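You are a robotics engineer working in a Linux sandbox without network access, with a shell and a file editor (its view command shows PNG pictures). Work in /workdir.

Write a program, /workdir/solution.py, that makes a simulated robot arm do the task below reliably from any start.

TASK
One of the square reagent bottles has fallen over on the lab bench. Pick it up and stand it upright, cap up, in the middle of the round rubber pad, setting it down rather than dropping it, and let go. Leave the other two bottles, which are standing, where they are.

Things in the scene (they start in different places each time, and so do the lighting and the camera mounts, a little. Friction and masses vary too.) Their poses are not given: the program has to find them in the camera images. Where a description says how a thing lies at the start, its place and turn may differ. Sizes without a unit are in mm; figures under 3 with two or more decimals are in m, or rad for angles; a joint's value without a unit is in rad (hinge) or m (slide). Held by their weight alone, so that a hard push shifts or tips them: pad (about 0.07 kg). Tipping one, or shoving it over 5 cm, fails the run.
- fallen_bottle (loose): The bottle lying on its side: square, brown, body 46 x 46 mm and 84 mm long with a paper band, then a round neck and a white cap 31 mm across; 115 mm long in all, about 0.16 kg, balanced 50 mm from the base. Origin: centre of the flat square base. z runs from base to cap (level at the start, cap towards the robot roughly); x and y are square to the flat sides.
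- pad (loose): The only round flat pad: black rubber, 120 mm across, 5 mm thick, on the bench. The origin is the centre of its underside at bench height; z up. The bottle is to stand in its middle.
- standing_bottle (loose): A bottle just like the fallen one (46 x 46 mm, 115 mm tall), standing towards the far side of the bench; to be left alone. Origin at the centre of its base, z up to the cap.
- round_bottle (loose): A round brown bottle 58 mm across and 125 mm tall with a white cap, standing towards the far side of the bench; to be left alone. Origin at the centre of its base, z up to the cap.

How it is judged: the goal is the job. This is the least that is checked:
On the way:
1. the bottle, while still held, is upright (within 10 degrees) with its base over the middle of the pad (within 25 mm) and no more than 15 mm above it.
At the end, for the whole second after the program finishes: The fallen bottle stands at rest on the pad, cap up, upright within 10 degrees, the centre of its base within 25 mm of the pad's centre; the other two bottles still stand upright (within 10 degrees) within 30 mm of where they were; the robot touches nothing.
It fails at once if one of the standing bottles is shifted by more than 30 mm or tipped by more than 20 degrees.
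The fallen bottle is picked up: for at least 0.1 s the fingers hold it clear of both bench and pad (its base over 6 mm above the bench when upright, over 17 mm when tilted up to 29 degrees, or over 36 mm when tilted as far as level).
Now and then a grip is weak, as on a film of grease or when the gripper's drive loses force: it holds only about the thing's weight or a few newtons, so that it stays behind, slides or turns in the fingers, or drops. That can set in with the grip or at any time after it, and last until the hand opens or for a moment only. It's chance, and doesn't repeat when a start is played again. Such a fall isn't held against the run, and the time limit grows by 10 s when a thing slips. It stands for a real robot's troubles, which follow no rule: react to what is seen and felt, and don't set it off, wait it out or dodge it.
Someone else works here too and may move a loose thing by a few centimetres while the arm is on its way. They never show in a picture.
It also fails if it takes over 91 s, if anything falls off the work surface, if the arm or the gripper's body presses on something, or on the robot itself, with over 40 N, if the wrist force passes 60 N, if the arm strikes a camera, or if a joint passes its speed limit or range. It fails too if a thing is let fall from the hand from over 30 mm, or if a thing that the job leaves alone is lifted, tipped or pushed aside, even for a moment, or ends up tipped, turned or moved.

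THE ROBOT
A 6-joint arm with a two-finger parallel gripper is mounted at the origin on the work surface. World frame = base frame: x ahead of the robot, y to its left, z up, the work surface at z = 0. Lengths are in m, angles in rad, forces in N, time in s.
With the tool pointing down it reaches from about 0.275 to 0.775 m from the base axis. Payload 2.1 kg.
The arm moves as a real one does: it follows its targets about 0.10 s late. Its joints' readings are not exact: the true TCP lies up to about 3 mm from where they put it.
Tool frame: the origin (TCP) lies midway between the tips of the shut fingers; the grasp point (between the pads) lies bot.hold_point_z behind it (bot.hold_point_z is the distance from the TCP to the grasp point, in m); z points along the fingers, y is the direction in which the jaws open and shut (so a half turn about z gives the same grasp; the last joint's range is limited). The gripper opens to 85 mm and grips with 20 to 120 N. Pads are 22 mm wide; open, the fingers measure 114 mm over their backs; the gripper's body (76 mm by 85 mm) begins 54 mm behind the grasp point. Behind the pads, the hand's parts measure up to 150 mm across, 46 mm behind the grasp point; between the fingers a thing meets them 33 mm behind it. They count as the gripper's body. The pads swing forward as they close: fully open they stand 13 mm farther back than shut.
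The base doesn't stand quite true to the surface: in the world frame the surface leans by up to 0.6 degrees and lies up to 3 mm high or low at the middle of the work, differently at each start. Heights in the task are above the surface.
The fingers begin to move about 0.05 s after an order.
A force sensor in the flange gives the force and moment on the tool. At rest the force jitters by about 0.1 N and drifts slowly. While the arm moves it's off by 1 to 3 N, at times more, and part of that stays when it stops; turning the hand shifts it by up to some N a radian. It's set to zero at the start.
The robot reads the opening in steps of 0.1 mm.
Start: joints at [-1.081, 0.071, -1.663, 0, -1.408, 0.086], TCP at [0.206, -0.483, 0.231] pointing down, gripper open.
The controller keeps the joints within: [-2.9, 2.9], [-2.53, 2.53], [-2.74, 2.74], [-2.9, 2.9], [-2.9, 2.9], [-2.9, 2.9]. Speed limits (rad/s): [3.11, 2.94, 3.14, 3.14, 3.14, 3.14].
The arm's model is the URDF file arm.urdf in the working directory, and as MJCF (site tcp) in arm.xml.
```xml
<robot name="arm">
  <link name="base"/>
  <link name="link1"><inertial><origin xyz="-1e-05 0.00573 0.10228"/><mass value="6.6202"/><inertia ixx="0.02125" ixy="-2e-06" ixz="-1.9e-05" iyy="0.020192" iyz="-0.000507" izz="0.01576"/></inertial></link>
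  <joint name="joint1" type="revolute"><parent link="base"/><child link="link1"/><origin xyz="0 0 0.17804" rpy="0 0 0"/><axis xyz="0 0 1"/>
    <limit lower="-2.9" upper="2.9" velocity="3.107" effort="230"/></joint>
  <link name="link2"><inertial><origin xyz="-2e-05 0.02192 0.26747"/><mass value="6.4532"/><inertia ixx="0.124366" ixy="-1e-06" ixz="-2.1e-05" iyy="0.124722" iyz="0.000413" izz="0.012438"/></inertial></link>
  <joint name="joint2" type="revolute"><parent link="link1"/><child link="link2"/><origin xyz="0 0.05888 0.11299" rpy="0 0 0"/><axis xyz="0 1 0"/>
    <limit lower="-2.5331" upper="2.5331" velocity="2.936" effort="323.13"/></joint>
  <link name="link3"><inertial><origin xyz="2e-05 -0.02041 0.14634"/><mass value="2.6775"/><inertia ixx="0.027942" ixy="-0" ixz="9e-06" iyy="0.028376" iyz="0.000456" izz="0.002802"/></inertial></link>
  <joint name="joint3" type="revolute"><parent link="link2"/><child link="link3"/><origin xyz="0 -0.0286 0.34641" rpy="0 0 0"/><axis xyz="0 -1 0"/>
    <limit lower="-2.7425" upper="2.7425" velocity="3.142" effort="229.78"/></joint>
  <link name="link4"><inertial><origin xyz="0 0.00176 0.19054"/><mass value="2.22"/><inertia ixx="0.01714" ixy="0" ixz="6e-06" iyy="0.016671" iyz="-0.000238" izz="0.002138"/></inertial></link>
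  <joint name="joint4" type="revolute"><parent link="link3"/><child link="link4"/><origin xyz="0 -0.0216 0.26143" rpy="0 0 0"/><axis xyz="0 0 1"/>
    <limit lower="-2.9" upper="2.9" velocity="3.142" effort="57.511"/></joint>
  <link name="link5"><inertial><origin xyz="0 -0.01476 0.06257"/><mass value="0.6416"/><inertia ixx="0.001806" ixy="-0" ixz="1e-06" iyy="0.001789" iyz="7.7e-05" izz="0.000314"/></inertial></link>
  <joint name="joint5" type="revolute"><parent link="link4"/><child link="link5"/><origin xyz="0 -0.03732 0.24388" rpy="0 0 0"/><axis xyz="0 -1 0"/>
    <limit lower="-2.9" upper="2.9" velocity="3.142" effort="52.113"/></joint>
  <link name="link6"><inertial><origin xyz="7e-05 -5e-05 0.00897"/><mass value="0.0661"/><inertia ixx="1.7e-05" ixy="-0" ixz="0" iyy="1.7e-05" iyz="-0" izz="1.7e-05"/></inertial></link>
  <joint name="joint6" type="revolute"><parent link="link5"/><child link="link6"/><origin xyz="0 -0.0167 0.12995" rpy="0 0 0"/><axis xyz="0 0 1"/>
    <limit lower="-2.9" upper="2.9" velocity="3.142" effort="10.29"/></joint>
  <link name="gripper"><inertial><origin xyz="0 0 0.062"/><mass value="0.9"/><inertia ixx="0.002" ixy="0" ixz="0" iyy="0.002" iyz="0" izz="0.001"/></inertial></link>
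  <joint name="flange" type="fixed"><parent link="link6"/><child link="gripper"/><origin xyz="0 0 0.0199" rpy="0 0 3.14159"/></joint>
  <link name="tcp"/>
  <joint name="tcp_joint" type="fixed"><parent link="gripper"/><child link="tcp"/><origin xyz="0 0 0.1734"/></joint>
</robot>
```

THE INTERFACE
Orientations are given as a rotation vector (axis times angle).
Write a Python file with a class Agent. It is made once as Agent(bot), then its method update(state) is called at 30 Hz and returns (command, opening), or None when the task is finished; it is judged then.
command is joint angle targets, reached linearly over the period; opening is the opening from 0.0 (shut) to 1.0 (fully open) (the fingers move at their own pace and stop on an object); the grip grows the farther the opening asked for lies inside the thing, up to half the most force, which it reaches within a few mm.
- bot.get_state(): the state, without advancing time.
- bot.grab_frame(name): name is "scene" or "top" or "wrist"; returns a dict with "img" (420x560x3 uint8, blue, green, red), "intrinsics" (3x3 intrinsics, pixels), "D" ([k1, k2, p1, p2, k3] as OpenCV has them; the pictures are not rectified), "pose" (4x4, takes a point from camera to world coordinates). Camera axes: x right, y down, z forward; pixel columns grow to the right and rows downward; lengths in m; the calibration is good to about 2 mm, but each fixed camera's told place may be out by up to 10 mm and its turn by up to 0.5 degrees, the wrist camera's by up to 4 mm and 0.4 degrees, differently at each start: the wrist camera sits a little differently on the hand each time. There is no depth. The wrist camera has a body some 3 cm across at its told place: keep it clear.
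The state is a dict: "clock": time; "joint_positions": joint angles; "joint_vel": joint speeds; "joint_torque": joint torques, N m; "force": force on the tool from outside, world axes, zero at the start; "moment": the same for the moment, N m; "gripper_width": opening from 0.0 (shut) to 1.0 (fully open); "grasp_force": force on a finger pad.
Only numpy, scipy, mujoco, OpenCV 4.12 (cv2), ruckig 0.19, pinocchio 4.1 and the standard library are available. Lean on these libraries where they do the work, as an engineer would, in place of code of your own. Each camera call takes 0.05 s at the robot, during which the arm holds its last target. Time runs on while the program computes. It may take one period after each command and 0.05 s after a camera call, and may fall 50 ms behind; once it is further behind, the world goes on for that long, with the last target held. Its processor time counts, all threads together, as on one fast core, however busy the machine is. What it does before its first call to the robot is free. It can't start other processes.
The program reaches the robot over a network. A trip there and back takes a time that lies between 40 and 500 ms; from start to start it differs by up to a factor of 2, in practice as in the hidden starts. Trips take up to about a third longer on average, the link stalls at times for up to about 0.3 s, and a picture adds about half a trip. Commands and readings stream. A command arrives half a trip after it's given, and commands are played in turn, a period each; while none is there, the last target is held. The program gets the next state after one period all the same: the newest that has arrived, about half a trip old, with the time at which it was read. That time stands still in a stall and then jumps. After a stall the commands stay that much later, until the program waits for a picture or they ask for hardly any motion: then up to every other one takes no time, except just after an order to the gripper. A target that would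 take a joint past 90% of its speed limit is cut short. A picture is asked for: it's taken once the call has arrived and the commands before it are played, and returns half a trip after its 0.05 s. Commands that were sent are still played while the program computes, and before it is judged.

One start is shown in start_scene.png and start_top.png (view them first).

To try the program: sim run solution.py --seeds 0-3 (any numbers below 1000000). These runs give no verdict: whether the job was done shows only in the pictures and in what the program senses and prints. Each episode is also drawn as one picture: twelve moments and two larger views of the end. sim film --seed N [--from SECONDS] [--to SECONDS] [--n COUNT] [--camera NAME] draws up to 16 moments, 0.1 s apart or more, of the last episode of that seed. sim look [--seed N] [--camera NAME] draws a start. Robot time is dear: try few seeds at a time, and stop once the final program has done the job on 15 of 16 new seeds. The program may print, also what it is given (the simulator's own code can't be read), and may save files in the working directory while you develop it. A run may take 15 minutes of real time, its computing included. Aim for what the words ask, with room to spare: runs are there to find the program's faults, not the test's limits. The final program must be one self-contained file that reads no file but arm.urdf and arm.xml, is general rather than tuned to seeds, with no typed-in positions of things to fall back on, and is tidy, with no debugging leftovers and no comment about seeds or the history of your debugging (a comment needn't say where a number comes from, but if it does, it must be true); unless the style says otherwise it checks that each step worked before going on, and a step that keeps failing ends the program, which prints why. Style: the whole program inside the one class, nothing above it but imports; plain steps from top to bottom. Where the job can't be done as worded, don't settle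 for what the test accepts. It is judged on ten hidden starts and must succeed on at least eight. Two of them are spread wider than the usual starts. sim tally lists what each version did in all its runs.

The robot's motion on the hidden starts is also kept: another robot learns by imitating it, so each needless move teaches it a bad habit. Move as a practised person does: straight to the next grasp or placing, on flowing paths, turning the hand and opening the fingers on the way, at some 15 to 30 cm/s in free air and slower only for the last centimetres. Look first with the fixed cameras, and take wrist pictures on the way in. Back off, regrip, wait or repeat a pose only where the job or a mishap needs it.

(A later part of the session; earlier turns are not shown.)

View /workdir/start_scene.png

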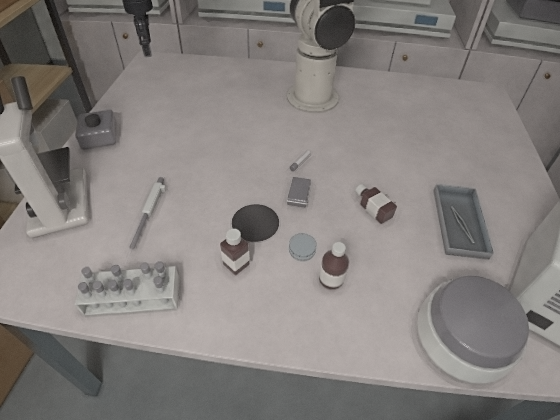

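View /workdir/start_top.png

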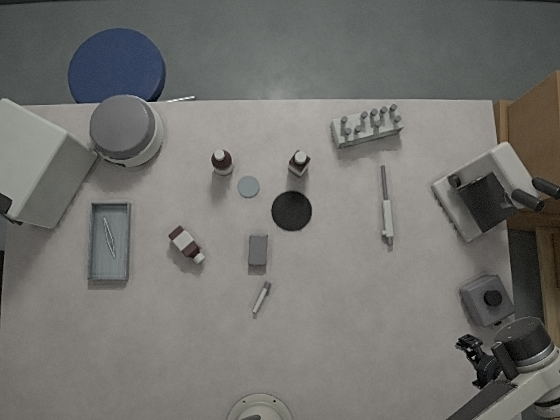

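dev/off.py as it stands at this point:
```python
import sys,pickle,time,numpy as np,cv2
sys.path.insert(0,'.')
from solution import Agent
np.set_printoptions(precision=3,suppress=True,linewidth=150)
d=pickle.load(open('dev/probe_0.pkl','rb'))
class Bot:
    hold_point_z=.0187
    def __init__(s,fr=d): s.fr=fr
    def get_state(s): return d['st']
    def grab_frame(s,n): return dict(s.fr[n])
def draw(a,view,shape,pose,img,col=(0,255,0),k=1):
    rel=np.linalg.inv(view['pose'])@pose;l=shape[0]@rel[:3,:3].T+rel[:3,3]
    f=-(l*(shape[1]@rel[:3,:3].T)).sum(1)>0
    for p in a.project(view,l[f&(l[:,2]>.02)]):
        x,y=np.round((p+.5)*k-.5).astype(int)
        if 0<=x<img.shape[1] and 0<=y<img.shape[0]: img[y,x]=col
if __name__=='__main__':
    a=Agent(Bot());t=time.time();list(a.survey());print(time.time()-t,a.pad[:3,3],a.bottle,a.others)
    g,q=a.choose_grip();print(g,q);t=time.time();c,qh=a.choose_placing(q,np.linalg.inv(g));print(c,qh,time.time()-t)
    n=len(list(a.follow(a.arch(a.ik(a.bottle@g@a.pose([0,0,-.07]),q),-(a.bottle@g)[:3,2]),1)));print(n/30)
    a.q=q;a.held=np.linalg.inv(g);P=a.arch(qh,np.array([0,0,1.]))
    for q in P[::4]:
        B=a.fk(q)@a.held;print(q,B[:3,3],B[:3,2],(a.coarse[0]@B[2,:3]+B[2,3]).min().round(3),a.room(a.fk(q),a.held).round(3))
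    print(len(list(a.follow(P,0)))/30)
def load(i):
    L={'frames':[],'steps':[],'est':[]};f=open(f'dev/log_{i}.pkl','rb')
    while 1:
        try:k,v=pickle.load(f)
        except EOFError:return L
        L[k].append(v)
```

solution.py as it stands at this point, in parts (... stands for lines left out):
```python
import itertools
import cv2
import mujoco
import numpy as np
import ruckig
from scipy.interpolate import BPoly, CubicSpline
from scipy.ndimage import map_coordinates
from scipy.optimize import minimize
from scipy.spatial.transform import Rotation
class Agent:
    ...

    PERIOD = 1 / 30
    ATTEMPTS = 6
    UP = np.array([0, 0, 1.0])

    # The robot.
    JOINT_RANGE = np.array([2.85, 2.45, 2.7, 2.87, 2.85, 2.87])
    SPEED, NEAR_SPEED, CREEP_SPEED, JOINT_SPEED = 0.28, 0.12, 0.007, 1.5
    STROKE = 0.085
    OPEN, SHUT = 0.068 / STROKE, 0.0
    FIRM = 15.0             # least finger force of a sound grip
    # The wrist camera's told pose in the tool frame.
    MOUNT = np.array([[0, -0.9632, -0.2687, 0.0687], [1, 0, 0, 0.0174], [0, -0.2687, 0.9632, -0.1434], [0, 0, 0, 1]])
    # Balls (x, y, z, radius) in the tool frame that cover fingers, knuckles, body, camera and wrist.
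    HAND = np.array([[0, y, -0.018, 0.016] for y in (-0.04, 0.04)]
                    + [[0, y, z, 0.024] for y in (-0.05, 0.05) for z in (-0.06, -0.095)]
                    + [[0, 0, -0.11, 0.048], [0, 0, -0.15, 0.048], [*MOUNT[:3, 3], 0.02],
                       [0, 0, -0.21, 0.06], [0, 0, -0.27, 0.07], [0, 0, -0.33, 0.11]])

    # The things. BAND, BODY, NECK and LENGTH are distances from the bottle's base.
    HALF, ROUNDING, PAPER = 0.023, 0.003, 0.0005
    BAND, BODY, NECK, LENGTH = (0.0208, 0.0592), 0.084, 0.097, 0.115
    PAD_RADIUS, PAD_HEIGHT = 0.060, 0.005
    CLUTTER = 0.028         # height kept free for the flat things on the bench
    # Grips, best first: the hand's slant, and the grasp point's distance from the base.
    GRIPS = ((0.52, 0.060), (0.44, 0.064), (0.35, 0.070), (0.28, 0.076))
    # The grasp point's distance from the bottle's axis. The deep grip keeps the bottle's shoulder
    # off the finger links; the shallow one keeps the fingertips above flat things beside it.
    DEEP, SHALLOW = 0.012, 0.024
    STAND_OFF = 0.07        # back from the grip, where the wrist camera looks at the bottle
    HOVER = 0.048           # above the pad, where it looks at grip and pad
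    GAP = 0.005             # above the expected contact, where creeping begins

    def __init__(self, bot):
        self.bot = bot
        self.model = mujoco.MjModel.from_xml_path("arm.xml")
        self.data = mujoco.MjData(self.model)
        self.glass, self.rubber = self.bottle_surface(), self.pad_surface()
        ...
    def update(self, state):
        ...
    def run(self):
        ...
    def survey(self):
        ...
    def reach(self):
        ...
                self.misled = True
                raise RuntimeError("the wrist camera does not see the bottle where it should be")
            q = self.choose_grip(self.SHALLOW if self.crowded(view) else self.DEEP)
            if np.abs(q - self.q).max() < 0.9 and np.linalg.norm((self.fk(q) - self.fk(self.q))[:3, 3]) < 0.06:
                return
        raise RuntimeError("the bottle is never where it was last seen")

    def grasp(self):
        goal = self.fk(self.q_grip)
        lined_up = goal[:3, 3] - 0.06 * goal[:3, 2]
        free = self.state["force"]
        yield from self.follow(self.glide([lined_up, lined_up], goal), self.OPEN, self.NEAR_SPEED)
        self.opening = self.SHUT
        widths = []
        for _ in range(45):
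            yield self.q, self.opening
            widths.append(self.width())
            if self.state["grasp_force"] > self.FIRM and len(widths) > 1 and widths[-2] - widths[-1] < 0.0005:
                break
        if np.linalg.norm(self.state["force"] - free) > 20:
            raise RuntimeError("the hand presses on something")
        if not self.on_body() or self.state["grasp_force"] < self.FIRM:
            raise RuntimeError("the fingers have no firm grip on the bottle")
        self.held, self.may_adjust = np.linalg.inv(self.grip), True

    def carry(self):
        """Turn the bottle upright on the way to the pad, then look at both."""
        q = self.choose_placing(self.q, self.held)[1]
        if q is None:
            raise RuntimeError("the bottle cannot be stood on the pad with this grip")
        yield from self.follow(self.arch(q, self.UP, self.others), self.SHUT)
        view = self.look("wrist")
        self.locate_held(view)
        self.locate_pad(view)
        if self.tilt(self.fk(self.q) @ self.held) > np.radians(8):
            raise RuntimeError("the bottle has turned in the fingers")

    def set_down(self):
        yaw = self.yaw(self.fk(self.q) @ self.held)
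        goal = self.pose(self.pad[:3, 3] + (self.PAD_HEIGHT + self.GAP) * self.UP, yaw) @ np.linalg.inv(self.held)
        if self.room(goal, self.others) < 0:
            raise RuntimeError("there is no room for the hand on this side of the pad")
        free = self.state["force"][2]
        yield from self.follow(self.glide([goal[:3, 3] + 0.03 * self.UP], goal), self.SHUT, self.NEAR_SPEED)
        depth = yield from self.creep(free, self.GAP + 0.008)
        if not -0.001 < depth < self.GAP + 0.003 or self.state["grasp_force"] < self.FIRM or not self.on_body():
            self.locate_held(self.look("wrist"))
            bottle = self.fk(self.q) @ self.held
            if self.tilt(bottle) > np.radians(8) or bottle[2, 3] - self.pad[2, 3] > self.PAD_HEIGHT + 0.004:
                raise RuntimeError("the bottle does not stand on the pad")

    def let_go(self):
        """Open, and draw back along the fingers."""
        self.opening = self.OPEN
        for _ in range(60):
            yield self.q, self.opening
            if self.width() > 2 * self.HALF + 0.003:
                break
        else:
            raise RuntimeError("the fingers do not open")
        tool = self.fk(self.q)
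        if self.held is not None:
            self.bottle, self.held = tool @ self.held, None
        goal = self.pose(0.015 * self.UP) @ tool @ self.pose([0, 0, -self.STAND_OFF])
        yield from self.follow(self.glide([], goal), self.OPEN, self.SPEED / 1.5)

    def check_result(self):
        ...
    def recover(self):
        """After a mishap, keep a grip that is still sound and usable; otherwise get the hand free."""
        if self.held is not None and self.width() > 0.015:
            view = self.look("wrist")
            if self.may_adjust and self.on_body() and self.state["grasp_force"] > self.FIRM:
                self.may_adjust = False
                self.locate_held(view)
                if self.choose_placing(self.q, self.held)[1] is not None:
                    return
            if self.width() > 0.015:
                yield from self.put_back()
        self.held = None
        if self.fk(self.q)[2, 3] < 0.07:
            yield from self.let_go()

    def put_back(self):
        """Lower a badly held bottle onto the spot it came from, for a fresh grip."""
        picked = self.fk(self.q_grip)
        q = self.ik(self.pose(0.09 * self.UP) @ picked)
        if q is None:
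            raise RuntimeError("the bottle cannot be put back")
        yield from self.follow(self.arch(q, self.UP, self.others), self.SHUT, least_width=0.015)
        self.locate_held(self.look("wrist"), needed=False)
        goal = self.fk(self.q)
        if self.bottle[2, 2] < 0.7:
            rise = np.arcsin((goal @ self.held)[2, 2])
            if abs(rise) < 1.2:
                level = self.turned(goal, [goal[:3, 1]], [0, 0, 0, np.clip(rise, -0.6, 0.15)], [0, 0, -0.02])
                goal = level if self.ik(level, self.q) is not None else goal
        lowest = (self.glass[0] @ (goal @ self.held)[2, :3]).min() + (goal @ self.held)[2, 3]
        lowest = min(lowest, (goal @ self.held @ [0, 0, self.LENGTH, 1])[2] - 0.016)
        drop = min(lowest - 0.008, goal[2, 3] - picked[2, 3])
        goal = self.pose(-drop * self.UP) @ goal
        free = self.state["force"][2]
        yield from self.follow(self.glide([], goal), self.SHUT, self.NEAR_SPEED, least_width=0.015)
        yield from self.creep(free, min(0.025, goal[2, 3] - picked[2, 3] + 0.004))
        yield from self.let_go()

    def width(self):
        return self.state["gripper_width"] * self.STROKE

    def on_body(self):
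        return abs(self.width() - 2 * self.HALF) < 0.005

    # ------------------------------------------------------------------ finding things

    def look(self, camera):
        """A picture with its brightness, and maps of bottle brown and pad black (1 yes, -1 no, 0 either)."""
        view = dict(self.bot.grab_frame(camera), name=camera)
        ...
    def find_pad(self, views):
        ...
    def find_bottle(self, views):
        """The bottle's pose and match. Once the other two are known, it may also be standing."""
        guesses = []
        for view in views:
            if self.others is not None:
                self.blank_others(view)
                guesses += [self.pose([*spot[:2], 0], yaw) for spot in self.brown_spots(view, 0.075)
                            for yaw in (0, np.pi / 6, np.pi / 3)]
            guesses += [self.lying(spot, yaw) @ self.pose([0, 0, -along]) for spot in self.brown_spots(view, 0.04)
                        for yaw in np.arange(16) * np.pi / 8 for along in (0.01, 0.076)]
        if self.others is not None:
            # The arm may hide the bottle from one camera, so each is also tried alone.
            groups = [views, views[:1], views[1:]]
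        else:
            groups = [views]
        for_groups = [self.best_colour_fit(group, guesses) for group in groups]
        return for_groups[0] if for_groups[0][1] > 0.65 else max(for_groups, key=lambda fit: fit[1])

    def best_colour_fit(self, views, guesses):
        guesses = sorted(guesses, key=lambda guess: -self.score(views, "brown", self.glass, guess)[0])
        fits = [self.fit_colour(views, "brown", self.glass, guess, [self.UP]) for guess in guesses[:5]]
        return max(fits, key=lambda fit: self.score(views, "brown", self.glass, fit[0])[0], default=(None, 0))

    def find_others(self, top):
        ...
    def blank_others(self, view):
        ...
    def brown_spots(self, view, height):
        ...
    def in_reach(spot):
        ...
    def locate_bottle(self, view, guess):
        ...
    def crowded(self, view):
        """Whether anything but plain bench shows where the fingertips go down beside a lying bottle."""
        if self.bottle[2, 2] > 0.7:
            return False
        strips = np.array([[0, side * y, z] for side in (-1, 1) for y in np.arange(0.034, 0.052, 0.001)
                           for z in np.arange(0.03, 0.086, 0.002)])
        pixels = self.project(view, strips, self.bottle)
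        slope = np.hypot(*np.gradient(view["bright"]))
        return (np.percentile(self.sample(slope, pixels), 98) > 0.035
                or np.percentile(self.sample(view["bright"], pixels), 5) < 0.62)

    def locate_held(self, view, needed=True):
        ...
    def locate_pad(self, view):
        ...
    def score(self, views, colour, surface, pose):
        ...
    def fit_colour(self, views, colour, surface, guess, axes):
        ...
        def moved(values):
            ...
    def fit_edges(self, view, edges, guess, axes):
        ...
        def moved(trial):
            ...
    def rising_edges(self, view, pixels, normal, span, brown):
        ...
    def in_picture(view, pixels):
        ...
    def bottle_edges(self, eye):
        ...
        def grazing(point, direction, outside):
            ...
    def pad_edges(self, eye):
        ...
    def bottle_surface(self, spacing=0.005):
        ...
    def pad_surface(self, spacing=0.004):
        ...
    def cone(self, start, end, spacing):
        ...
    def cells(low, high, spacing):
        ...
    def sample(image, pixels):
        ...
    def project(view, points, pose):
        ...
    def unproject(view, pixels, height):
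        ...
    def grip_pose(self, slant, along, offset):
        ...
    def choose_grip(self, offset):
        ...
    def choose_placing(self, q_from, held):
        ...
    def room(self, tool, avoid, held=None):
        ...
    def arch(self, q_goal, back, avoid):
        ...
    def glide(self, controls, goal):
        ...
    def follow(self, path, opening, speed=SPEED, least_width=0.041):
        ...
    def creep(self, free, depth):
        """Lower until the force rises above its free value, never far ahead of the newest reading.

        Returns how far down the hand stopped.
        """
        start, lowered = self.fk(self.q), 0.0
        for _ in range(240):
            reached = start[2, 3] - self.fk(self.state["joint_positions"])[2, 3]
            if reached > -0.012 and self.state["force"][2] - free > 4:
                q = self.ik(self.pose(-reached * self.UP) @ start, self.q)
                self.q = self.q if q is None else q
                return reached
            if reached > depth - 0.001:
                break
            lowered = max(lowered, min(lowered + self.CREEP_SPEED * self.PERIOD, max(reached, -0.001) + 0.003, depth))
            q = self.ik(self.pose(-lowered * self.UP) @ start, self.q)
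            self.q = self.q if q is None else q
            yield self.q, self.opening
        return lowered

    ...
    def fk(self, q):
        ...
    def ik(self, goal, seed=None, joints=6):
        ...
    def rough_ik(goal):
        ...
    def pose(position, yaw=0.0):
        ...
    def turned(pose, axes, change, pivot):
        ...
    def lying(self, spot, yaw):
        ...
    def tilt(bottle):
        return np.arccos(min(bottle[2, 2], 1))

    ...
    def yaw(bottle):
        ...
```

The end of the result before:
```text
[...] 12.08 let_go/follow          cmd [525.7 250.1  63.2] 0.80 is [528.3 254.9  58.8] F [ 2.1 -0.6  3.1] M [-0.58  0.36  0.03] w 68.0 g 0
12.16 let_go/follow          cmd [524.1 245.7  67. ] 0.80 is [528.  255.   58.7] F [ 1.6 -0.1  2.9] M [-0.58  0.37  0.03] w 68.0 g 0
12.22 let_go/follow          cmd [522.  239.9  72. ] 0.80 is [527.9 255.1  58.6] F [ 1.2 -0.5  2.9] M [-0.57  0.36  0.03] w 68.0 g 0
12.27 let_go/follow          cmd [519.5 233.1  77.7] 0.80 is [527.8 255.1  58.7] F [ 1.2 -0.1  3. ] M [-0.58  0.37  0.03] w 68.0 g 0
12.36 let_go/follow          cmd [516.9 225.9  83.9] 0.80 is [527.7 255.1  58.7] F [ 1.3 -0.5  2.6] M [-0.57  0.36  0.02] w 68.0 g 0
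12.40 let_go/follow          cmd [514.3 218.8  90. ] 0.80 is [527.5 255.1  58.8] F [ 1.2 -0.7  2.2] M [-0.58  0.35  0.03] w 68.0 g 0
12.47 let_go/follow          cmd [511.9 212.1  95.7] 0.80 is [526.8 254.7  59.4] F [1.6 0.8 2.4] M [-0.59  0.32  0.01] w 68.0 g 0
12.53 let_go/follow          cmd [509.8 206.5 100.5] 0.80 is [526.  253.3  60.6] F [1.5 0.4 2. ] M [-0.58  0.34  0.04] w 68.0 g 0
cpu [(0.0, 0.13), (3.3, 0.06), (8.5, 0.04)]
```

```bash
cd /workdir; python3 - <<'E'
import sys;sys.path.insert(0,'dev')
from off import *
a=Agent(Bot())
for i,t in ((1,3.4),(7,3.6),(8,4.0),(12,3.7)):
    L=load(i);S=[s[0] for s in L['steps']];T=[s['clock'] for s in S]
    p=np.array([np.interp(t,T,[a.fk(s['joint_positions'])[k,3] for s in S]) for k in range(3)])
    B=[e for e in L['est'] if e[0]==2][-1][3][0];e=a.fk(L['frames'][2][2]['joint_positions'])[:3,3];c=(B@[0,0,.05,1])[:3]
    print(i,'at move: to centre %.3f base %.3f'%(np.linalg.norm(p-c),np.linalg.norm(p-B[:3,3])),'at picture: %.3f %.3f'%(np.linalg.norm(e-c),np.linalg.norm(e-B[:3,3])),L['frames'][2][2]['clock'])
E
python3 - <<'E'
s=open('/workdir/solution.py').read()
def rep(a,b):
    global s
    assert s.count(a)==1,a
    s=s.replace(a,b)
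rep("0.28, 0.12, 0.007, 1.5","0.28, 0.12, 0.005, 1.5")
rep("GAP = 0.005 ","GAP = 0.004 ")
rep('''            lowered = max(lowered, min(lowered + self.CREEP_SPEED * self.PERIOD, max(reached, -0.001) + 0.003, depth))
''','''            ahead = lowered - max(reached, 0) > 0.0018
            lowered = min(lowered + self.CREEP_SPEED * self.PERIOD * (0.2 if ahead else 1), depth)
''')
rep("Lower until the force rises above its free value, never far ahead of the newest reading.","Lower until the force rises above its free value, easing off when ahead of the newest reading.")
rep("for _ in range(240):","for _ in range(300):")
rep("if reached > depth - 0.001:","if reached > depth - 0.0015:")
rep("self.GAP + 0.003 or","self.GAP + 0.004 or")
rep('''        pixels = self.project(view, strips, self.bottle)
        slope = np.hypot(*np.gradient(view["bright"]))
        return (np.percentile(self.sample(slope, pixels), 98) > 0.035
                or np.percentile(self.sample(view["bright"], pixels), 5) < 0.62)
''','''        fingertips = self.project(view, np.array([[0.012, 0, 0]]), view["pose"] @ np.linalg.inv(self.MOUNT))
        pixels = self.project(view, strips, self.bottle)
        pixels = pixels[pixels[:, 1] < fingertips[0, 1]]
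        slope = np.hypot(*np.gradient(view["bright"]))
        return (len(pixels) < 0.6 * len(strips) or np.percentile(self.sample(slope, pixels), 98) > 0.035
                or np.percentile(self.sample(view["bright"], pixels), 5) < 0.62)
''')
rep("np.arange(0.03, 0.086, 0.002)","np.arange(0.03, 0.082, 0.002)")
open('/workdir/solution.py','w').write(s)
E
python3 - <<'E'
import sys;sys.path.insert(0,'dev')
from off import *
for i in (2,3,5,6,7,8,10,11,12,13):
    a=Agent(Bot());L=load(i);n,f,st=L['frames'][2];a.bot.fr={n:f};v=a.look(n);a.bottle=[e for e in L['est'] if e[0]==2][-1][3][0];print(i,a.crowded(v))
E
```

```text
1 at move: to centre 0.174 base 0.208 at picture: 0.092 0.130 4.1667
7 at move: to centre 0.180 base 0.212 at picture: 0.078 0.115 4.475
8 at move: to centre 0.142 base 0.177 at picture: 0.060 0.085 4.7833
12 at move: to centre 0.262 base 0.289 at picture: 0.081 0.122 4.9417
2 False
3 False
5 False
6 False
7 True
8 True
10 False
11 False
12 False
13 False
```

```bash
cd /workdir; cat > dev/t1.py <<'E'

_L = Agent
class Agent(_L):
    first = True
    def choose_grip(s, o):
        if s.first: s.GRIPS = ((REAL, 0.062),)
        else: s.GRIPS = _L.GRIPS
        return super().choose_grip(o)
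    def grasp(s):
        yield from super().grasp()
        if s.first:
            s.first = False
            s.held = np.linalg.inv(s.grip_pose(BELIEF, 0.07, 0.012))
            s.pad = s.pose(SHIFT) @ s.pad
E
cat > dev/t3.py <<'E'

_L = Agent
class Agent(_L):
    def run(s):
        yield from s.survey(); yield from s.reach(); yield from s.grasp()
        b = s.bottle; c = (b @ [0, 0, .05, 1])[:3]
        yaw = np.arctan2(c[1], c[0]) + 0.45
        new = s.lying(c, yaw) @ s.pose([0, 0, -.05])
        q = s.ik(s.pose([0, 0, .05]) @ new @ s.grip); print(q)
        yield from s.follow(s.arch(q, s.UP, s.others), 0)
        yield from s.follow(s.glide([], s.pose([0, 0, .004]) @ new @ s.grip), 0, .1)
        yield from s.creep(s.state['force'][2], .008)
        yield from s.let_go()
        print('restart', s.state['clock'])
        yield from super().run()
E
(cat solution.py dev/tail.py; echo "REAL,BELIEF,SHIFT=0.12,0.52,[0.03,0.025,0]"; cat dev/t1.py) > dev/stage_a.py
(cat solution.py dev/tail.py; echo "REAL,BELIEF,SHIFT=0.56,0.33,[-0.025,-0.03,0]"; cat dev/t1.py) > dev/stage_b.py
cat solution.py dev/tail.py dev/t3.py > dev/stage_c.py
sim run dev/stage_a.py --seeds 3; sim run dev/stage_b.py --seeds 1;  sim run dev/stage_c.py --seeds 5; python3 dev/show.py 20 21 22
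```

View /workdir/dev/m.png

```text
seed 3: ran (34.57 s, 0.78 s of it while the program computed)
  peaks (forces smoothed over 0.04 s; joint_speed as a share of its limit): {'wrist_N': 15.95, 'joint_speed': 0.44}; upsets: ['fallen_bottle was moved 25 mm at 4.0 s']
  printed:
    log 20
    At 10.6 s: the bottle has turned in the fingers.
    Done: the bottle stands upright 2 mm from the pad's centre.
seed 3 drawn, picture: /workdir/pics/film_17_3.png
1 run
seed 1: ran (22.17 s, 0.64 s of it while the program computed)
  peaks (forces smoothed over 0.04 s; joint_speed as a share of its limit): {'wrist_N': 15.31, 'joint_speed': 0.39}
  printed:
    log 21
    At 12.1 s: the bottle has turned in the fingers.
    Done: the bottle stands upright 2 mm from the pad's centre.
seed 1 drawn, picture: /workdir/pics/film_18_1.png
1 run
seed 5: ran (31.47 s, 0.42 s of it while the program computed)
  peaks (forces smoothed over 0.04 s; joint_speed as a share of its limit): {'wrist_N': 11.37, 'joint_speed': 0.45}
  printed:
    log 22
    [ 0.50135914  1.11132582 -0.64210799 -0.15906176 -1.88387183  2.82274775]
    restart 15.2167
    Done: the bottle stands upright 2 mm from the pad's centre.
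seed 5 drawn, picture: /workdir/pics/film_19_5.png
1 run
20 2 5.3 bot n 1 match 0.76 d [-0.9  1.7 -3.3] pos [461.4 287.4  19.7] elev 0.0 grip [ 84.7 -30.8  57.7]
20 3 10.6 bot n 14 match 0.71 d [-0.4  1.1  0.1] pos [607.1 -83.3  56.2] elev 64.2 grip [24.1 -0.6 62.6]
20 3 10.6 pad n 2 match 0.92 d [ 1.3 -6.8 -3.6] pos [ 582.5 -119.    -3.6] elev 90.0 grip 
20 4 11.6 bot n 1 match 0.68 d [-0.5  1.1  0.1] pos [607.4 -82.1  56.3] elev 63.0 grip [24.4 -0.7 62.5]
20 5 14.7 bot n 1 match 0.64 d [-0.1  0.1 -0. ] pos [463.3 287.6 114. ] elev -4.1 grip [24.3 -0.8 62.4]
20 8 23.3 bot n 1 match 0.90 d [ 0.9  0.7 -3.5] pos [459.9 289.4  19.5] elev 0.0 grip [75.8 -8.9 92.5]
20 9 28.6 bot n 1 match 0.90 d [-1.3 -0.3 -0.7] pos [ 580.1 -119.6   48.5] elev 89.5 grip [24.2 -1.2 60.5]
20 9 28.6 pad n 2 match 0.88 d [ 0.7 -0.2  0.3] pos [ 583.1 -119.3   -3.3] elev 90.0 grip 
20 10 33.1 bot n 1 match 0.73 d [ 0.2 -1.6 -1.1] pos [ 583.4 -120.8    1.7] elev 90.0 grip [ 86.5  -1.  110.7]
   creep 3.9s start 36.5 contact 54.2 min grip 59.814890027046204 cpu max 0.34
21 2 6.2 bot n 1 match 0.96 d [ 1.4  0.2 -3.6] pos [667.  252.9  19.4] elev 0.0 grip [ 74.8   0.  103.3]
21 3 12.1 bot n 14 match 0.78 d [-6.5  4.6 -0.2] pos [ 619.5 -230.3   63.5] elev 79.6 grip [15.  -3.3 63.5]
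21 3 12.1 pad n 2 match 0.86 d [ 0.6 -1.2 -0.3] pos [ 639.9 -198.4   -0.3] elev 90.0 grip 
21 4 13.3 bot n 1 match 0.77 d [-0.2  0.2  0.7] pos [ 620.  -230.4   63.7] elev 78.7 grip [13.9 -3.3 63.3]
21 5 15.2 bot n 1 match 0.71 d [-0.6  0.3  1. ] pos [ 638.5 -200.1   56. ] elev 88.0 grip [11.2 -3.5 62.6]
21 5 15.2 pad n 2 match 0.76 d [ 1.8 -1.2  1.1] pos [ 641.7 -199.6    0.8] elev 90.0 grip 
21 6 20.6 bot n 1 match 0.58 d [ 2.  -0.9 -1.1] pos [ 643.7 -200.5    5.8] elev 90.0 grip [ 72.3  -4.4 116.6]
   creep 1.7s start 62.4 contact 59.7 min grip 61.11353158950806 cpu max 0.40
22 2 6.1 bot n 1 match 0.94 d [ 0.7  0.4 -1. ] pos [667.9 220.1  22. ] elev 0.0 grip [ 73.6  -3.3 102.7]
22 5 18.5 bot n 1 match 0.96 d [-0.2 -1.2 -2.8] pos [585.1 195.6  20.2] elev 0.0 grip [75.   0.1 96.8]
22 6 24.6 bot n 1 match 0.91 d [0.6 0.6 0.3] pos [ 471.2 -245.3   53.9] elev nan grip [23.4 -0.4 59.7]
22 6 24.6 pad n 2 match 0.78 d [-14.7  -1.9  -7.9] pos [ 474.2 -243.    -7.9] elev 90.0 grip 
22 7 29.9 bot n 1 match 0.57 d [-1.3 -1.5 -1.3] pos [ 472.8 -244.6   -3.1] elev 90.0 grip [ 85.6  -0.3 109.6]
/workdir/dev/show.py:16: RuntimeWarning: invalid value encountered in arcsin
  print(i,k,'%.1f'%st['clock'],c[:3],'n',sum(x[0]==k and x[1]==c for x in L['est']),'match %.2f'%e[3][1],'d',((P[:3,3]-e[2][:3,3])*1000).round(1),'pos',(P[:3,3]*1000).round(1),'elev %.1f'%np.degrees(np.arcsin(P[2,2])),'grip',((np.linalg.inv(P)@f["pose"]@np.linalg.inv(a.MOUNT)@[0,0,-.0187,1])[:3]*1000).round(1) if c[0]=='b' else '')
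Traceback (most recent call last):
  File "/workdir/dev/show.py", line 23, in <module>
    if __name__=='__main__': show(sys.argv[1:])
                             ~~~~^^^^^^^^^^^^^^
  File "/workdir/dev/show.py", line 20, in show
    if c: print('   creep %.1fs'%(len(c)/30),'start %.1f'%(a.fk(c[0][1][0])[2,3]*1000),'contact %.1f'%(a.fk(c[-1][0]['joint_positions'])[2,3]*1000),'min grip',min(g),'cpu max %.2f'%max(s[3] for s in S))
                                                                                                                                                               ~~~^^^
ValueError: min() iterable argument is empty
```

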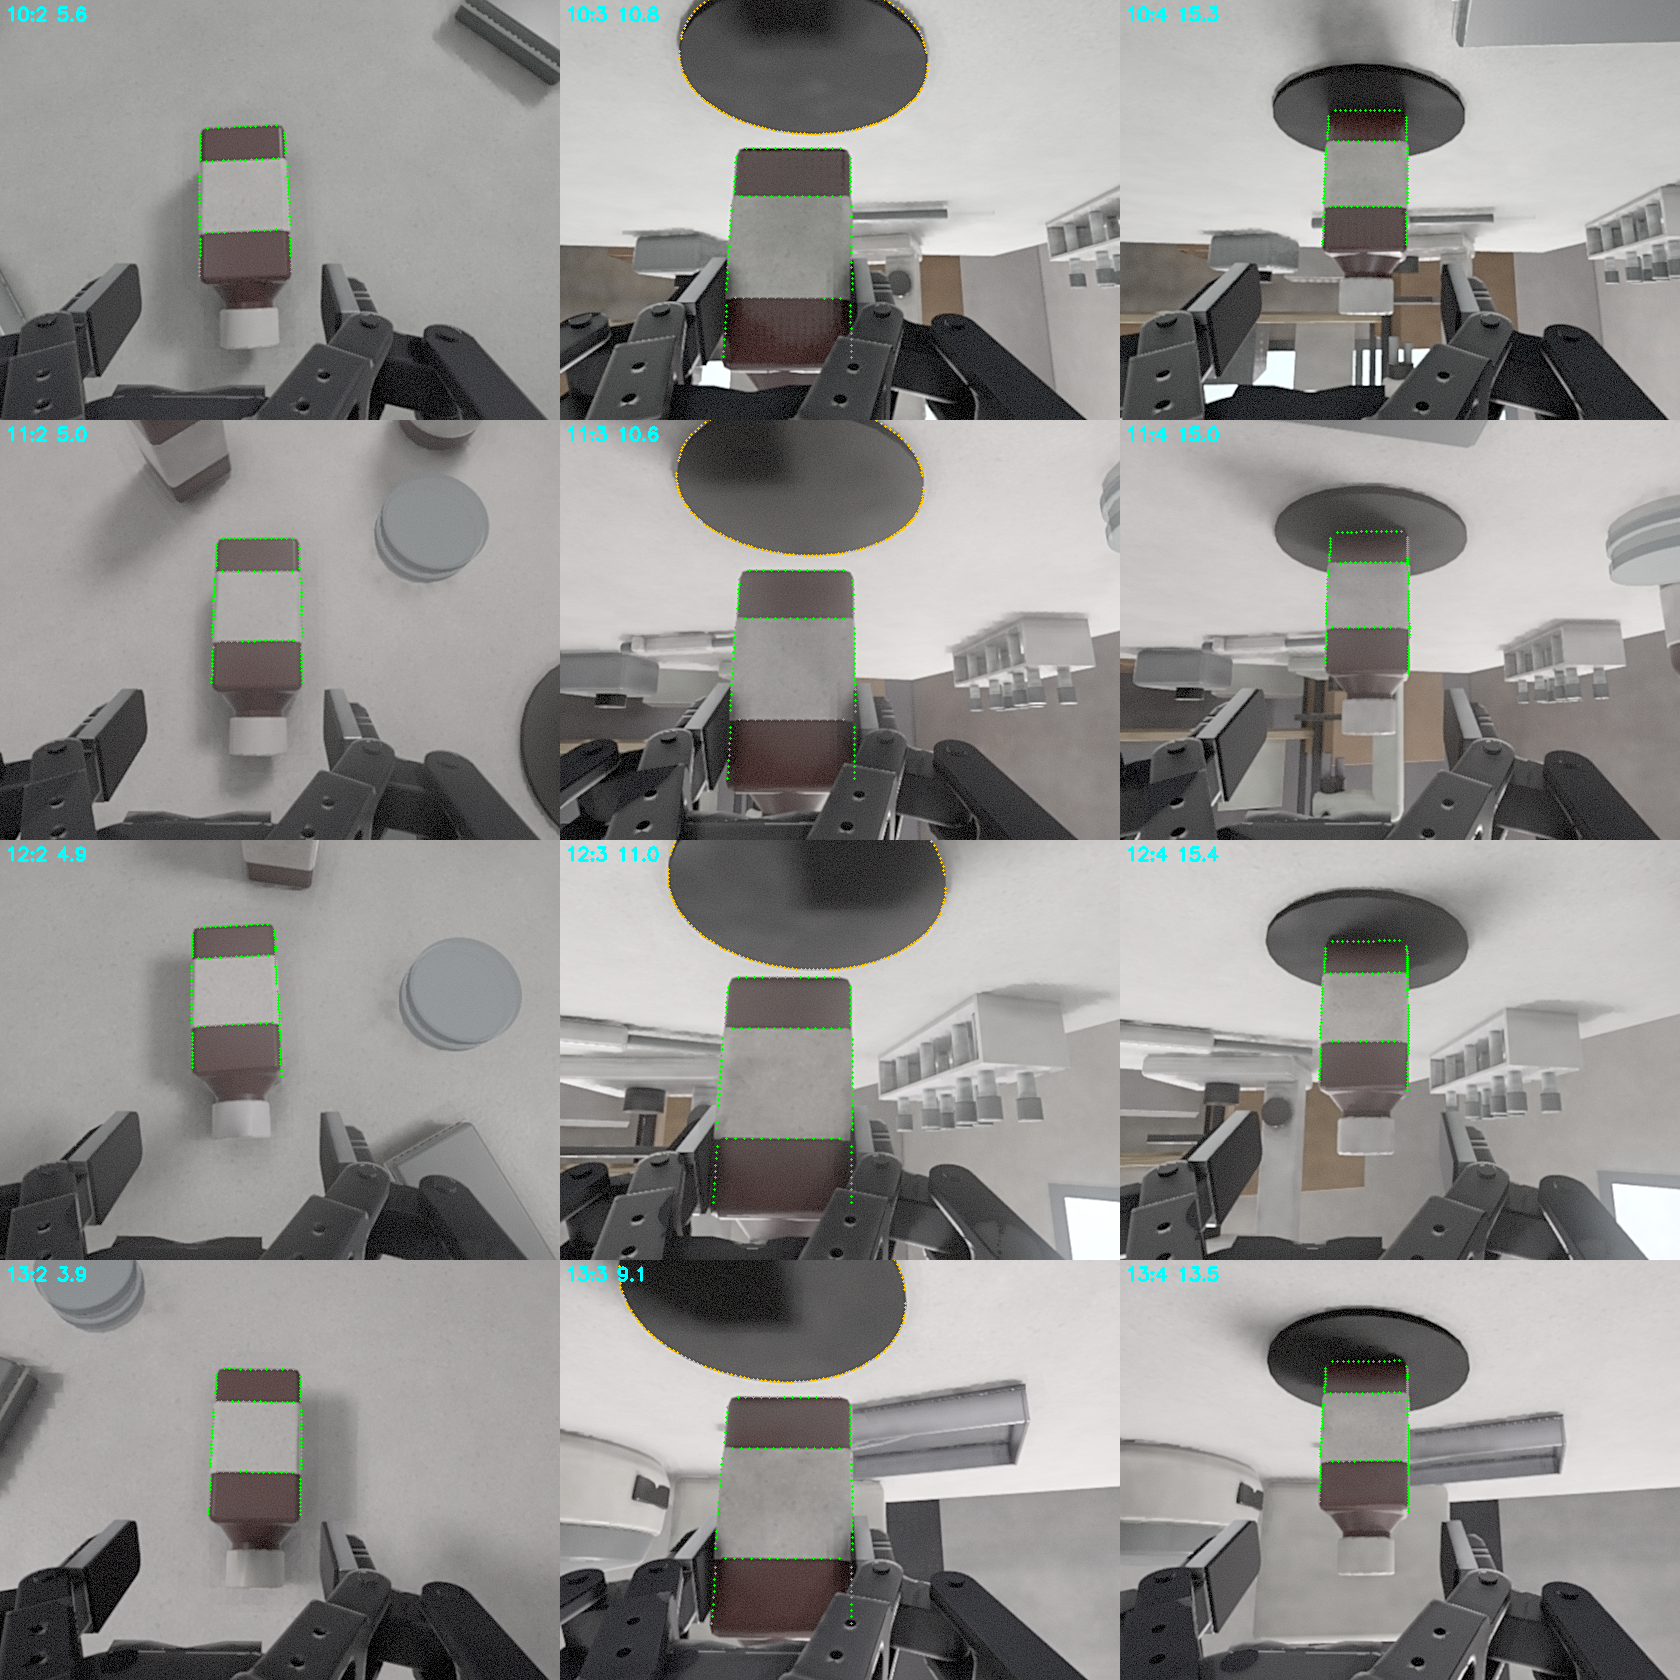

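```bash
cd /workdir; python3 - <<'E'
s=open('solution.py').read()
def rep(a,b):
    global s
    assert s.count(a)==1,a
    s=s.replace(a,b)
rep('''    MOUNT = np.array([[0, -0.9632, -0.2687, 0.0687], [1, 0, 0, 0.0174], [0, -0.2687, 0.9632, -0.1434], [0, 0, 0, 1]])
''','''    MOUNT = np.array([[0, -np.cos(0.272), -np.sin(0.272), 0.0687], [1, 0, 0, 0.0174],
                      [0, -np.sin(0.272), np.cos(0.272), -0.1434], [0, 0, 0, 1]])
''')
rep("rise = np.arcsin((goal @ self.held)[2, 2])","rise = np.pi / 2 - self.tilt(goal @ self.held)")
rep("np.arccos(min(bottle[2, 2], 1))","np.arccos(np.clip(bottle[2, 2], -1, 1))")
old=s[s.index("        if not -0.001 < depth"):s.index("    def let_go")]
rep(old,'''        if -0.001 < depth < self.GAP + 0.004 and self.gripping():
            return
        # The touch was not as expected, so the bottle may have shifted on the way down: look.
        standing = self.pose(self.pad[:3, 3] + self.PAD_HEIGHT * self.UP, yaw)
        seen, match = self.fit_edges(self.look("wrist"), self.bottle_edges, standing, [standing[:3, 1]])
        if match < 0.4 or self.tilt(seen) > self.LEAN or seen[2, 3] - standing[2, 3] > 0.004:
            raise RuntimeError("the bottle does not stand on the pad")
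        self.held = np.linalg.inv(self.fk(self.q)) @ seen

''')
rep("> np.radians(8):","> self.LEAN:")
rep("    GAP = 0.004 ","    LEAN = np.radians(8)    # most lean that is righted on the way down\n    GAP = 0.004 ")
rep('if not self.on_body() or self.state["grasp_force"] < self.FIRM:','if not self.gripping():')
rep('self.may_adjust and self.on_body() and self.state["grasp_force"] > self.FIRM:','self.may_adjust and self.gripping():')
rep('''    def on_body(self):
        return abs(self.width() - 2 * self.HALF) < 0.005
''','''    def gripping(self):
        """Whether the fingers press firmly on the bottle's body."""
        return abs(self.width() - 2 * self.HALF) < 0.005 and self.state["grasp_force"] > self.FIRM
''')
old=s[s.index("        if self.others is not None:\n            # The arm may"):s.index("    def best_colour_fit")]
rep(old,'''        best = self.best_colour_fit(views, guesses)
        if best[1] < 0.65 and self.others is not None:
            # The arm may hide the bottle from one camera, so each is also tried alone.
            best = max([best] + [self.best_colour_fit([view], guesses) for view in views], key=lambda fit: fit[1])
        return best

''')
rep("    def grasp(self):\n",'    def grasp(self):\n        """Slide in along the fingers and close them."""\n')
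rep("    def set_down(self):\n",'    def set_down(self):\n        """Lower the bottle onto the middle of the pad until it bears."""\n')
open('solution.py','w').write(s)
E
sed -n 1,300p solution.py; awk 'length>120' solution.py; python3 dev/mc.py start 200 | grep -v ^acc | tail -5;python3 dev/mc.py any 150 | grep -v ^acc | tail
```

```text
import itertools

import cv2
import mujoco
import numpy as np
import ruckig
from scipy.interpolate import BPoly, CubicSpline
from scipy.ndimage import map_coordinates
from scipy.optimize import minimize
from scipy.spatial.transform import Rotation


class Agent:
    """Stands the fallen bottle on the pad.

    The hand takes the bottle slanting in from the cap side, so that it still slants down once
    the bottle is upright. Poses are 4x4 matrices. The bottle's frame has its origin in the base,
    z towards the cap and, when it lies, x up. Steps that move are generators of commands;
    a step that fails raises RuntimeError.
    """

    PERIOD = 1 / 30
    ATTEMPTS = 6
    UP = np.array([0, 0, 1.0])

    # The robot.
    JOINT_RANGE = np.array([2.85, 2.45, 2.7, 2.87, 2.85, 2.87])
    SPEED, NEAR_SPEED, CREEP_SPEED, JOINT_SPEED = 0.28, 0.12, 0.005, 1.5
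    STROKE = 0.085
    OPEN, SHUT = 0.068 / STROKE, 0.0
    FIRM = 15.0             # least finger force of a sound grip
    # The wrist camera's told pose in the tool frame.
    MOUNT = np.array([[0, -np.cos(0.272), -np.sin(0.272), 0.0687], [1, 0, 0, 0.0174],
                      [0, -np.sin(0.272), np.cos(0.272), -0.1434], [0, 0, 0, 1]])
    # Balls (x, y, z, radius) in the tool frame that cover fingers, knuckles, body, camera and wrist.
    HAND = np.array([[0, y, -0.018, 0.016] for y in (-0.04, 0.04)]
                    + [[0, y, z, 0.024] for y in (-0.05, 0.05) for z in (-0.06, -0.095)]
                    + [[0, 0, -0.11, 0.048], [0, 0, -0.15, 0.048], [*MOUNT[:3, 3], 0.02],
                       [0, 0, -0.21, 0.06], [0, 0, -0.27, 0.07], [0, 0, -0.33, 0.11]])

    # The things. BAND, BODY, NECK and LENGTH are distances from the bottle's base.
    HALF, ROUNDING, PAPER = 0.023, 0.003, 0.0005
    BAND, BODY, NECK, LENGTH = (0.0208, 0.0592), 0.084, 0.097, 0.115
    PAD_RADIUS, PAD_HEIGHT = 0.060, 0.005
    CLUTTER = 0.028         # height kept free for the flat things on the bench

    # Grips, best first: the hand's slant, and the grasp point's distance from the base.
    GRIPS = ((0.52, 0.060), (0.44, 0.064), (0.35, 0.070), (0.28, 0.076))
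    # The grasp point's distance from the bottle's axis. The deep grip keeps the bottle's shoulder
    # off the finger links; the shallow one keeps the fingertips above flat things beside it.
    DEEP, SHALLOW = 0.012, 0.024
    STAND_OFF = 0.07        # back from the grip, where the wrist camera looks at the bottle
    HOVER = 0.048           # above the pad, where it looks at grip and pad
    LEAN = np.radians(8)    # most lean that is righted on the way down
    GAP = 0.004             # above the expected contact, where creeping begins

    def __init__(self, bot):
        self.bot = bot
        self.model = mujoco.MjModel.from_xml_path("arm.xml")
        self.data = mujoco.MjData(self.model)
        self.glass, self.rubber = self.bottle_surface(), self.pad_surface()
        self.state = bot.get_state()
        self.q = self.home = np.array(self.state["joint_positions"])
        self.opening = 1.0
        self.camera_shifts = {}
        self.bottle = self.pad = None       # poses on the bench
        self.others = None                  # xy of the standing bottles
        self.grip = self.q_grip = None      # the planned grip: the tool in the bottle's frame, and its joints
        self.held = None                    # the bottle in the tool frame, while it is held
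        self.may_adjust = False             # whether a shifted grip may still be carried on with
        self.misled = False                 # whether the wrist camera contradicted the last survey
        self.steps = self.run()

    def update(self, state):
        self.state = state
        return next(self.steps, None)

    # ------------------------------------------------------------------ the job

    def run(self):
        for attempt in range(self.ATTEMPTS):
            try:
                if attempt:
                    yield from self.recover()
                if self.held is None:
                    yield from self.survey()
                    yield from self.reach()
                    yield from self.grasp()
                yield from self.carry()
                yield from self.set_down()
                yield from self.let_go()
                self.check_result()
                return
            except RuntimeError as trouble:
                reason = trouble
                print(f"At {self.state['clock']:.1f} s: {reason}.")
        print(f"Giving up after {self.ATTEMPTS} attempts: {reason}.")

    def survey(self):
        """Find the things with the fixed cameras, moving the arm aside only if it hides them."""
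        for move_aside in (self.misled, True):
            aside = np.abs(self.q - self.home).max() < 0.01
            if move_aside and not aside:
                aside = True
                yield from self.follow(self.arch(self.home, self.UP, self.others), self.OPEN)
            views = [self.look("top"), self.look("scene")]
            if self.pad is None:
                self.pad = self.find_pad(views)
            bottle, match = self.find_bottle(views)
            if match > (0.45 if aside else 0.65):
                self.bottle, self.misled = bottle, False
                if self.others is None:
                    self.others = self.find_others(views[0])
                return
        raise RuntimeError("the fixed cameras do not see the bottle")

    def reach(self):
        """Move to the stand-off and correct the bottle's pose with the wrist camera."""
        for _ in range(3):
            q = self.choose_grip(self.DEEP)
            avoid = np.vstack([self.others, self.bottle[:2, 3]]) if self.bottle[2, 2] > 0.7 else self.others
            yield from self.follow(self.arch(q, -self.fk(q)[:3, 2], avoid), self.OPEN)
            view = self.look("wrist")
            self.bottle, match = self.locate_bottle(view, self.bottle)
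            if match < 0.4:
                self.misled = True
                raise RuntimeError("the wrist camera does not see the bottle where it should be")
            q = self.choose_grip(self.SHALLOW if self.crowded(view) else self.DEEP)
            if np.abs(q - self.q).max() < 0.9 and np.linalg.norm((self.fk(q) - self.fk(self.q))[:3, 3]) < 0.06:
                return
        raise RuntimeError("the bottle is never where it was last seen")

    def grasp(self):
        """Slide in along the fingers and close them."""
        goal = self.fk(self.q_grip)
        lined_up = goal[:3, 3] - 0.06 * goal[:3, 2]
        free = self.state["force"]
        yield from self.follow(self.glide([lined_up, lined_up], goal), self.OPEN, self.NEAR_SPEED)
        self.opening = self.SHUT
        widths = []
        for _ in range(45):
            yield self.q, self.opening
            widths.append(self.width())
            if self.state["grasp_force"] > self.FIRM and len(widths) > 1 and widths[-2] - widths[-1] < 0.0005:
                break
        if np.linalg.norm(self.state["force"] - free) > 20:
            raise RuntimeError("the hand presses on something")
        if not self.gripping():
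            raise RuntimeError("the fingers have no firm grip on the bottle")
        self.held, self.may_adjust = np.linalg.inv(self.grip), True

    def carry(self):
        """Turn the bottle upright on the way to the pad, then look at both."""
        q = self.choose_placing(self.q, self.held)[1]
        if q is None:
            raise RuntimeError("the bottle cannot be stood on the pad with this grip")
        yield from self.follow(self.arch(q, self.UP, self.others), self.SHUT)
        view = self.look("wrist")
        self.locate_held(view)
        self.locate_pad(view)
        if self.tilt(self.fk(self.q) @ self.held) > self.LEAN:
            raise RuntimeError("the bottle has turned in the fingers")

    def set_down(self):
        """Lower the bottle onto the middle of the pad until it bears."""
        yaw = self.yaw(self.fk(self.q) @ self.held)
        goal = self.pose(self.pad[:3, 3] + (self.PAD_HEIGHT + self.GAP) * self.UP, yaw) @ np.linalg.inv(self.held)
        if self.room(goal, self.others) < 0:
            raise RuntimeError("there is no room for the hand on this side of the pad")
        free = self.state["force"][2]
        yield from self.follow(self.glide([goal[:3, 3] + 0.03 * self.UP], goal), self.SHUT, self.NEAR_SPEED)
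        depth = yield from self.creep(free, self.GAP + 0.008)
        if -0.001 < depth < self.GAP + 0.004 and self.gripping():
            return
        # The touch was not as expected, so the bottle may have shifted on the way down: look.
        standing = self.pose(self.pad[:3, 3] + self.PAD_HEIGHT * self.UP, yaw)
        seen, match = self.fit_edges(self.look("wrist"), self.bottle_edges, standing, [standing[:3, 1]])
        if match < 0.4 or self.tilt(seen) > self.LEAN or seen[2, 3] - standing[2, 3] > 0.004:
            raise RuntimeError("the bottle does not stand on the pad")
        self.held = np.linalg.inv(self.fk(self.q)) @ seen

    def let_go(self):
        """Open, and draw back along the fingers."""
        self.opening = self.OPEN
        for _ in range(60):
            yield self.q, self.opening
            if self.width() > 2 * self.HALF + 0.003:
                break
        else:
            raise RuntimeError("the fingers do not open")
        tool = self.fk(self.q)
        if self.held is not None:
            self.bottle, self.held = tool @ self.held, None
        goal = self.pose(0.015 * self.UP) @ tool @ self.pose([0, 0, -self.STAND_OFF])
        yield from self.follow(self.glide([], goal), self.OPEN, self.SPEED / 1.5)

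    def check_result(self):
        """Left to itself the bottle either stands or lies, so it is enough that an upright one matches."""
        upright = self.pose(self.bottle[:3, 3], self.yaw(self.bottle))
        bottle, match = self.fit_edges(self.look("wrist"), self.bottle_edges, upright, [self.UP])
        offset = np.linalg.norm((bottle - self.pad)[:2, 3])
        if match < 0.3 or offset > 0.018:
            raise RuntimeError("the bottle is not seen standing in the middle of the pad")
        print(f"Done: the bottle stands upright {offset * 1000:.0f} mm from the pad's centre.")

    def recover(self):
        """After a mishap, keep a grip that is still sound and usable; otherwise get the hand free."""
        if self.held is not None and self.width() > 0.015:
            view = self.look("wrist")
            if self.may_adjust and self.gripping():
                self.may_adjust = False
                self.locate_held(view)
                if self.choose_placing(self.q, self.held)[1] is not None:
                    return
            if self.width() > 0.015:
                yield from self.put_back()
        self.held = None
        if self.fk(self.q)[2, 3] < 0.07:
            yield from self.let_go()

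    def put_back(self):
        """Lower a badly held bottle onto the spot it came from, for a fresh grip."""
        picked = self.fk(self.q_grip)
        q = self.ik(self.pose(0.09 * self.UP) @ picked)
        if q is None:
            raise RuntimeError("the bottle cannot be put back")
        yield from self.follow(self.arch(q, self.UP, self.others), self.SHUT, least_width=0.015)
        self.locate_held(self.look("wrist"), needed=False)
        goal = self.fk(self.q)
        if self.bottle[2, 2] < 0.7:
            rise = np.pi / 2 - self.tilt(goal @ self.held)
            if abs(rise) < 1.2:
                level = self.turned(goal, [goal[:3, 1]], [0, 0, 0, np.clip(rise, -0.6, 0.15)], [0, 0, -0.02])
                goal = level if self.ik(level, self.q) is not None else goal
        lowest = (self.glass[0] @ (goal @ self.held)[2, :3]).min() + (goal @ self.held)[2, 3]
        lowest = min(lowest, (goal @ self.held @ [0, 0, self.LENGTH, 1])[2] - 0.016)
        drop = min(lowest - 0.008, goal[2, 3] - picked[2, 3])
        goal = self.pose(-drop * self.UP) @ goal
        free = self.state["force"][2]
        yield from self.follow(self.glide([], goal), self.SHUT, self.NEAR_SPEED, least_width=0.015)
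        yield from self.creep(free, min(0.025, goal[2, 3] - picked[2, 3] + 0.004))
        yield from self.let_go()

    def width(self):
        return self.state["gripper_width"] * self.STROKE

    def gripping(self):
        """Whether the fingers press firmly on the bottle's body."""
        return abs(self.width() - 2 * self.HALF) < 0.005 and self.state["grasp_force"] > self.FIRM

    # ------------------------------------------------------------------ finding things

    def look(self, camera):
        """A picture with its brightness, and maps of bottle brown and pad black (1 yes, -1 no, 0 either)."""
        view = dict(self.bot.grab_frame(camera), name=camera)
        view["pose"] = self.pose(self.camera_shifts.get(camera, np.zeros(3))) @ view["pose"]
        self.state = self.bot.get_state()
        image = cv2.GaussianBlur(view["img"].astype(np.float32), (0, 0), 0.8)
        sample = image[::6, ::6].reshape(-1, 3)
        bench = np.median(sample[sample[:, 1] >= np.median(sample[:, 1])], axis=0)
        blue, green, red = cv2.split(image / bench)
        redness = (red - np.maximum(green, blue) - np.abs(green - blue)) / (red + 0.1)
        level = np.clip(0.35 * np.sort(redness[::2, ::2], axis=None)[-30], 0.03, 0.05)
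        brown, black = np.clip((redness / level - 1) * 3, -1, 1), np.clip((0.52 - green) * 10, -1, 1)
        blur = 2.5 if camera == "wrist" else 0.8
        view["bright"] = green
        view["brown"] = cv2.GaussianBlur(brown, (0, 0), blur)
        view["black"] = cv2.GaussianBlur(np.where(view["brown"] > 0, 0, black), (0, 0), blur)
        return view

    def find_pad(self, views):
        """The pad's pose. The fixed cameras are shifted so that they agree on it."""
        top, error, centre = views[0], 0.008, None
        for level in (0.35, 0.45, 0.55, 0.65):
            mask = ((top["bright"] < level) & (top["brown"] < 0)).astype(np.uint8)
            mask = cv2.morphologyEx(mask, cv2.MORPH_OPEN, np.ones((7, 7)))
            for outline in cv2.findContours(mask, cv2.RETR_LIST, cv2.CHAIN_APPROX_NONE)[0]:
                points = self.unproject(top, outline[:, 0], self.PAD_HEIGHT)
                miss = np.abs(np.linalg.norm(points - points.mean(axis=0), axis=1) - self.PAD_RADIUS).mean()
                if miss < error and self.in_reach(points.mean(axis=0)):
                    error, centre = miss, points.mean(axis=0)
        if centre is None:
            raise RuntimeError("the top camera does not see the pad")
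        fits = [self.fit_colour([view], "black", self.rubber, self.pose([*centre[:2], 0]), []) for view in views]
        if min(match for _, match in fits) < 0.7:
            return self.pose([*centre[:2], 0])
        middle = 0.7 * fits[0][0][:3, 3] + 0.3 * fits[1][0][:3, 3]
        for view, (pad, _) in zip(views, fits):
            self.camera_shifts[view["name"]] = middle - pad[:3, 3]
            view["pose"][:3, 3] += middle - pad[:3, 3]
        return self.pose(middle)

    def find_bottle(self, views):
        """The bottle's pose and match. Once the other two are known, it may also be standing."""
        guesses = []
        for view in views:
            if self.others is not None:
                self.blank_others(view)
                guesses += [self.pose([*spot[:2], 0], yaw) for spot in self.brown_spots(view, 0.075)
                            for yaw in (0, np.pi / 6, np.pi / 3)]
            jacobian = np.array([np.sum((self.project(view, points, moved(values + 0.01 * unit)) - pixels) * normal, axis=1)
        shapes = itertools.product((max(start[2], goal[2]) if small else 0.15, 0.19, 0.23, 0.28, 0.34), (0, 0.04, -0.05, 0.08, 0.13, 0.18))
            points[:, :2] *= (1 + bow * np.sin(np.pi * shares ** 1.3) ** 2 / np.linalg.norm(points[:, :2], axis=1))[:, None]
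Counter({'ok 0.52': 176, 'ok 0.35': 11, 'ok 0.28': 11, 'ok 0.44': 2}) vmax 1.49 amax 20.7 Tmax 4.2
grip b [0.608 0.054] r 0.61 yaw 0.37 p [ 0.428 -0.078] o [ 0.716  0.082  0.778 -0.053]
grip b [ 0.604 -0.011] r 0.60 yaw 5.61 p [ 0.613 -0.132] o [0.788 0.146 0.716 0.002]
grip b [0.66 0.14] r 0.67 yaw 4.99 p [0.51  0.296] o [ 0.763 -0.037  0.754  0.066]
grip b [0.473 0.045] r 0.48 yaw 0.08 p [0.417 0.037] o [ 0.748 -0.104  0.642  0.117]
grip b [0.482 0.296] r 0.57 yaw 0.04 p [ 0.662 -0.085] o [0.672 0.097 0.707 0.014]
Counter({'ok 0.52': 130, 'ok 0.28': 6, 'ok 0.35': 6, 'grip': 5, 'ok 0.44': 3}) vmax 1.50 amax 9.1 Tmax 4.2
```

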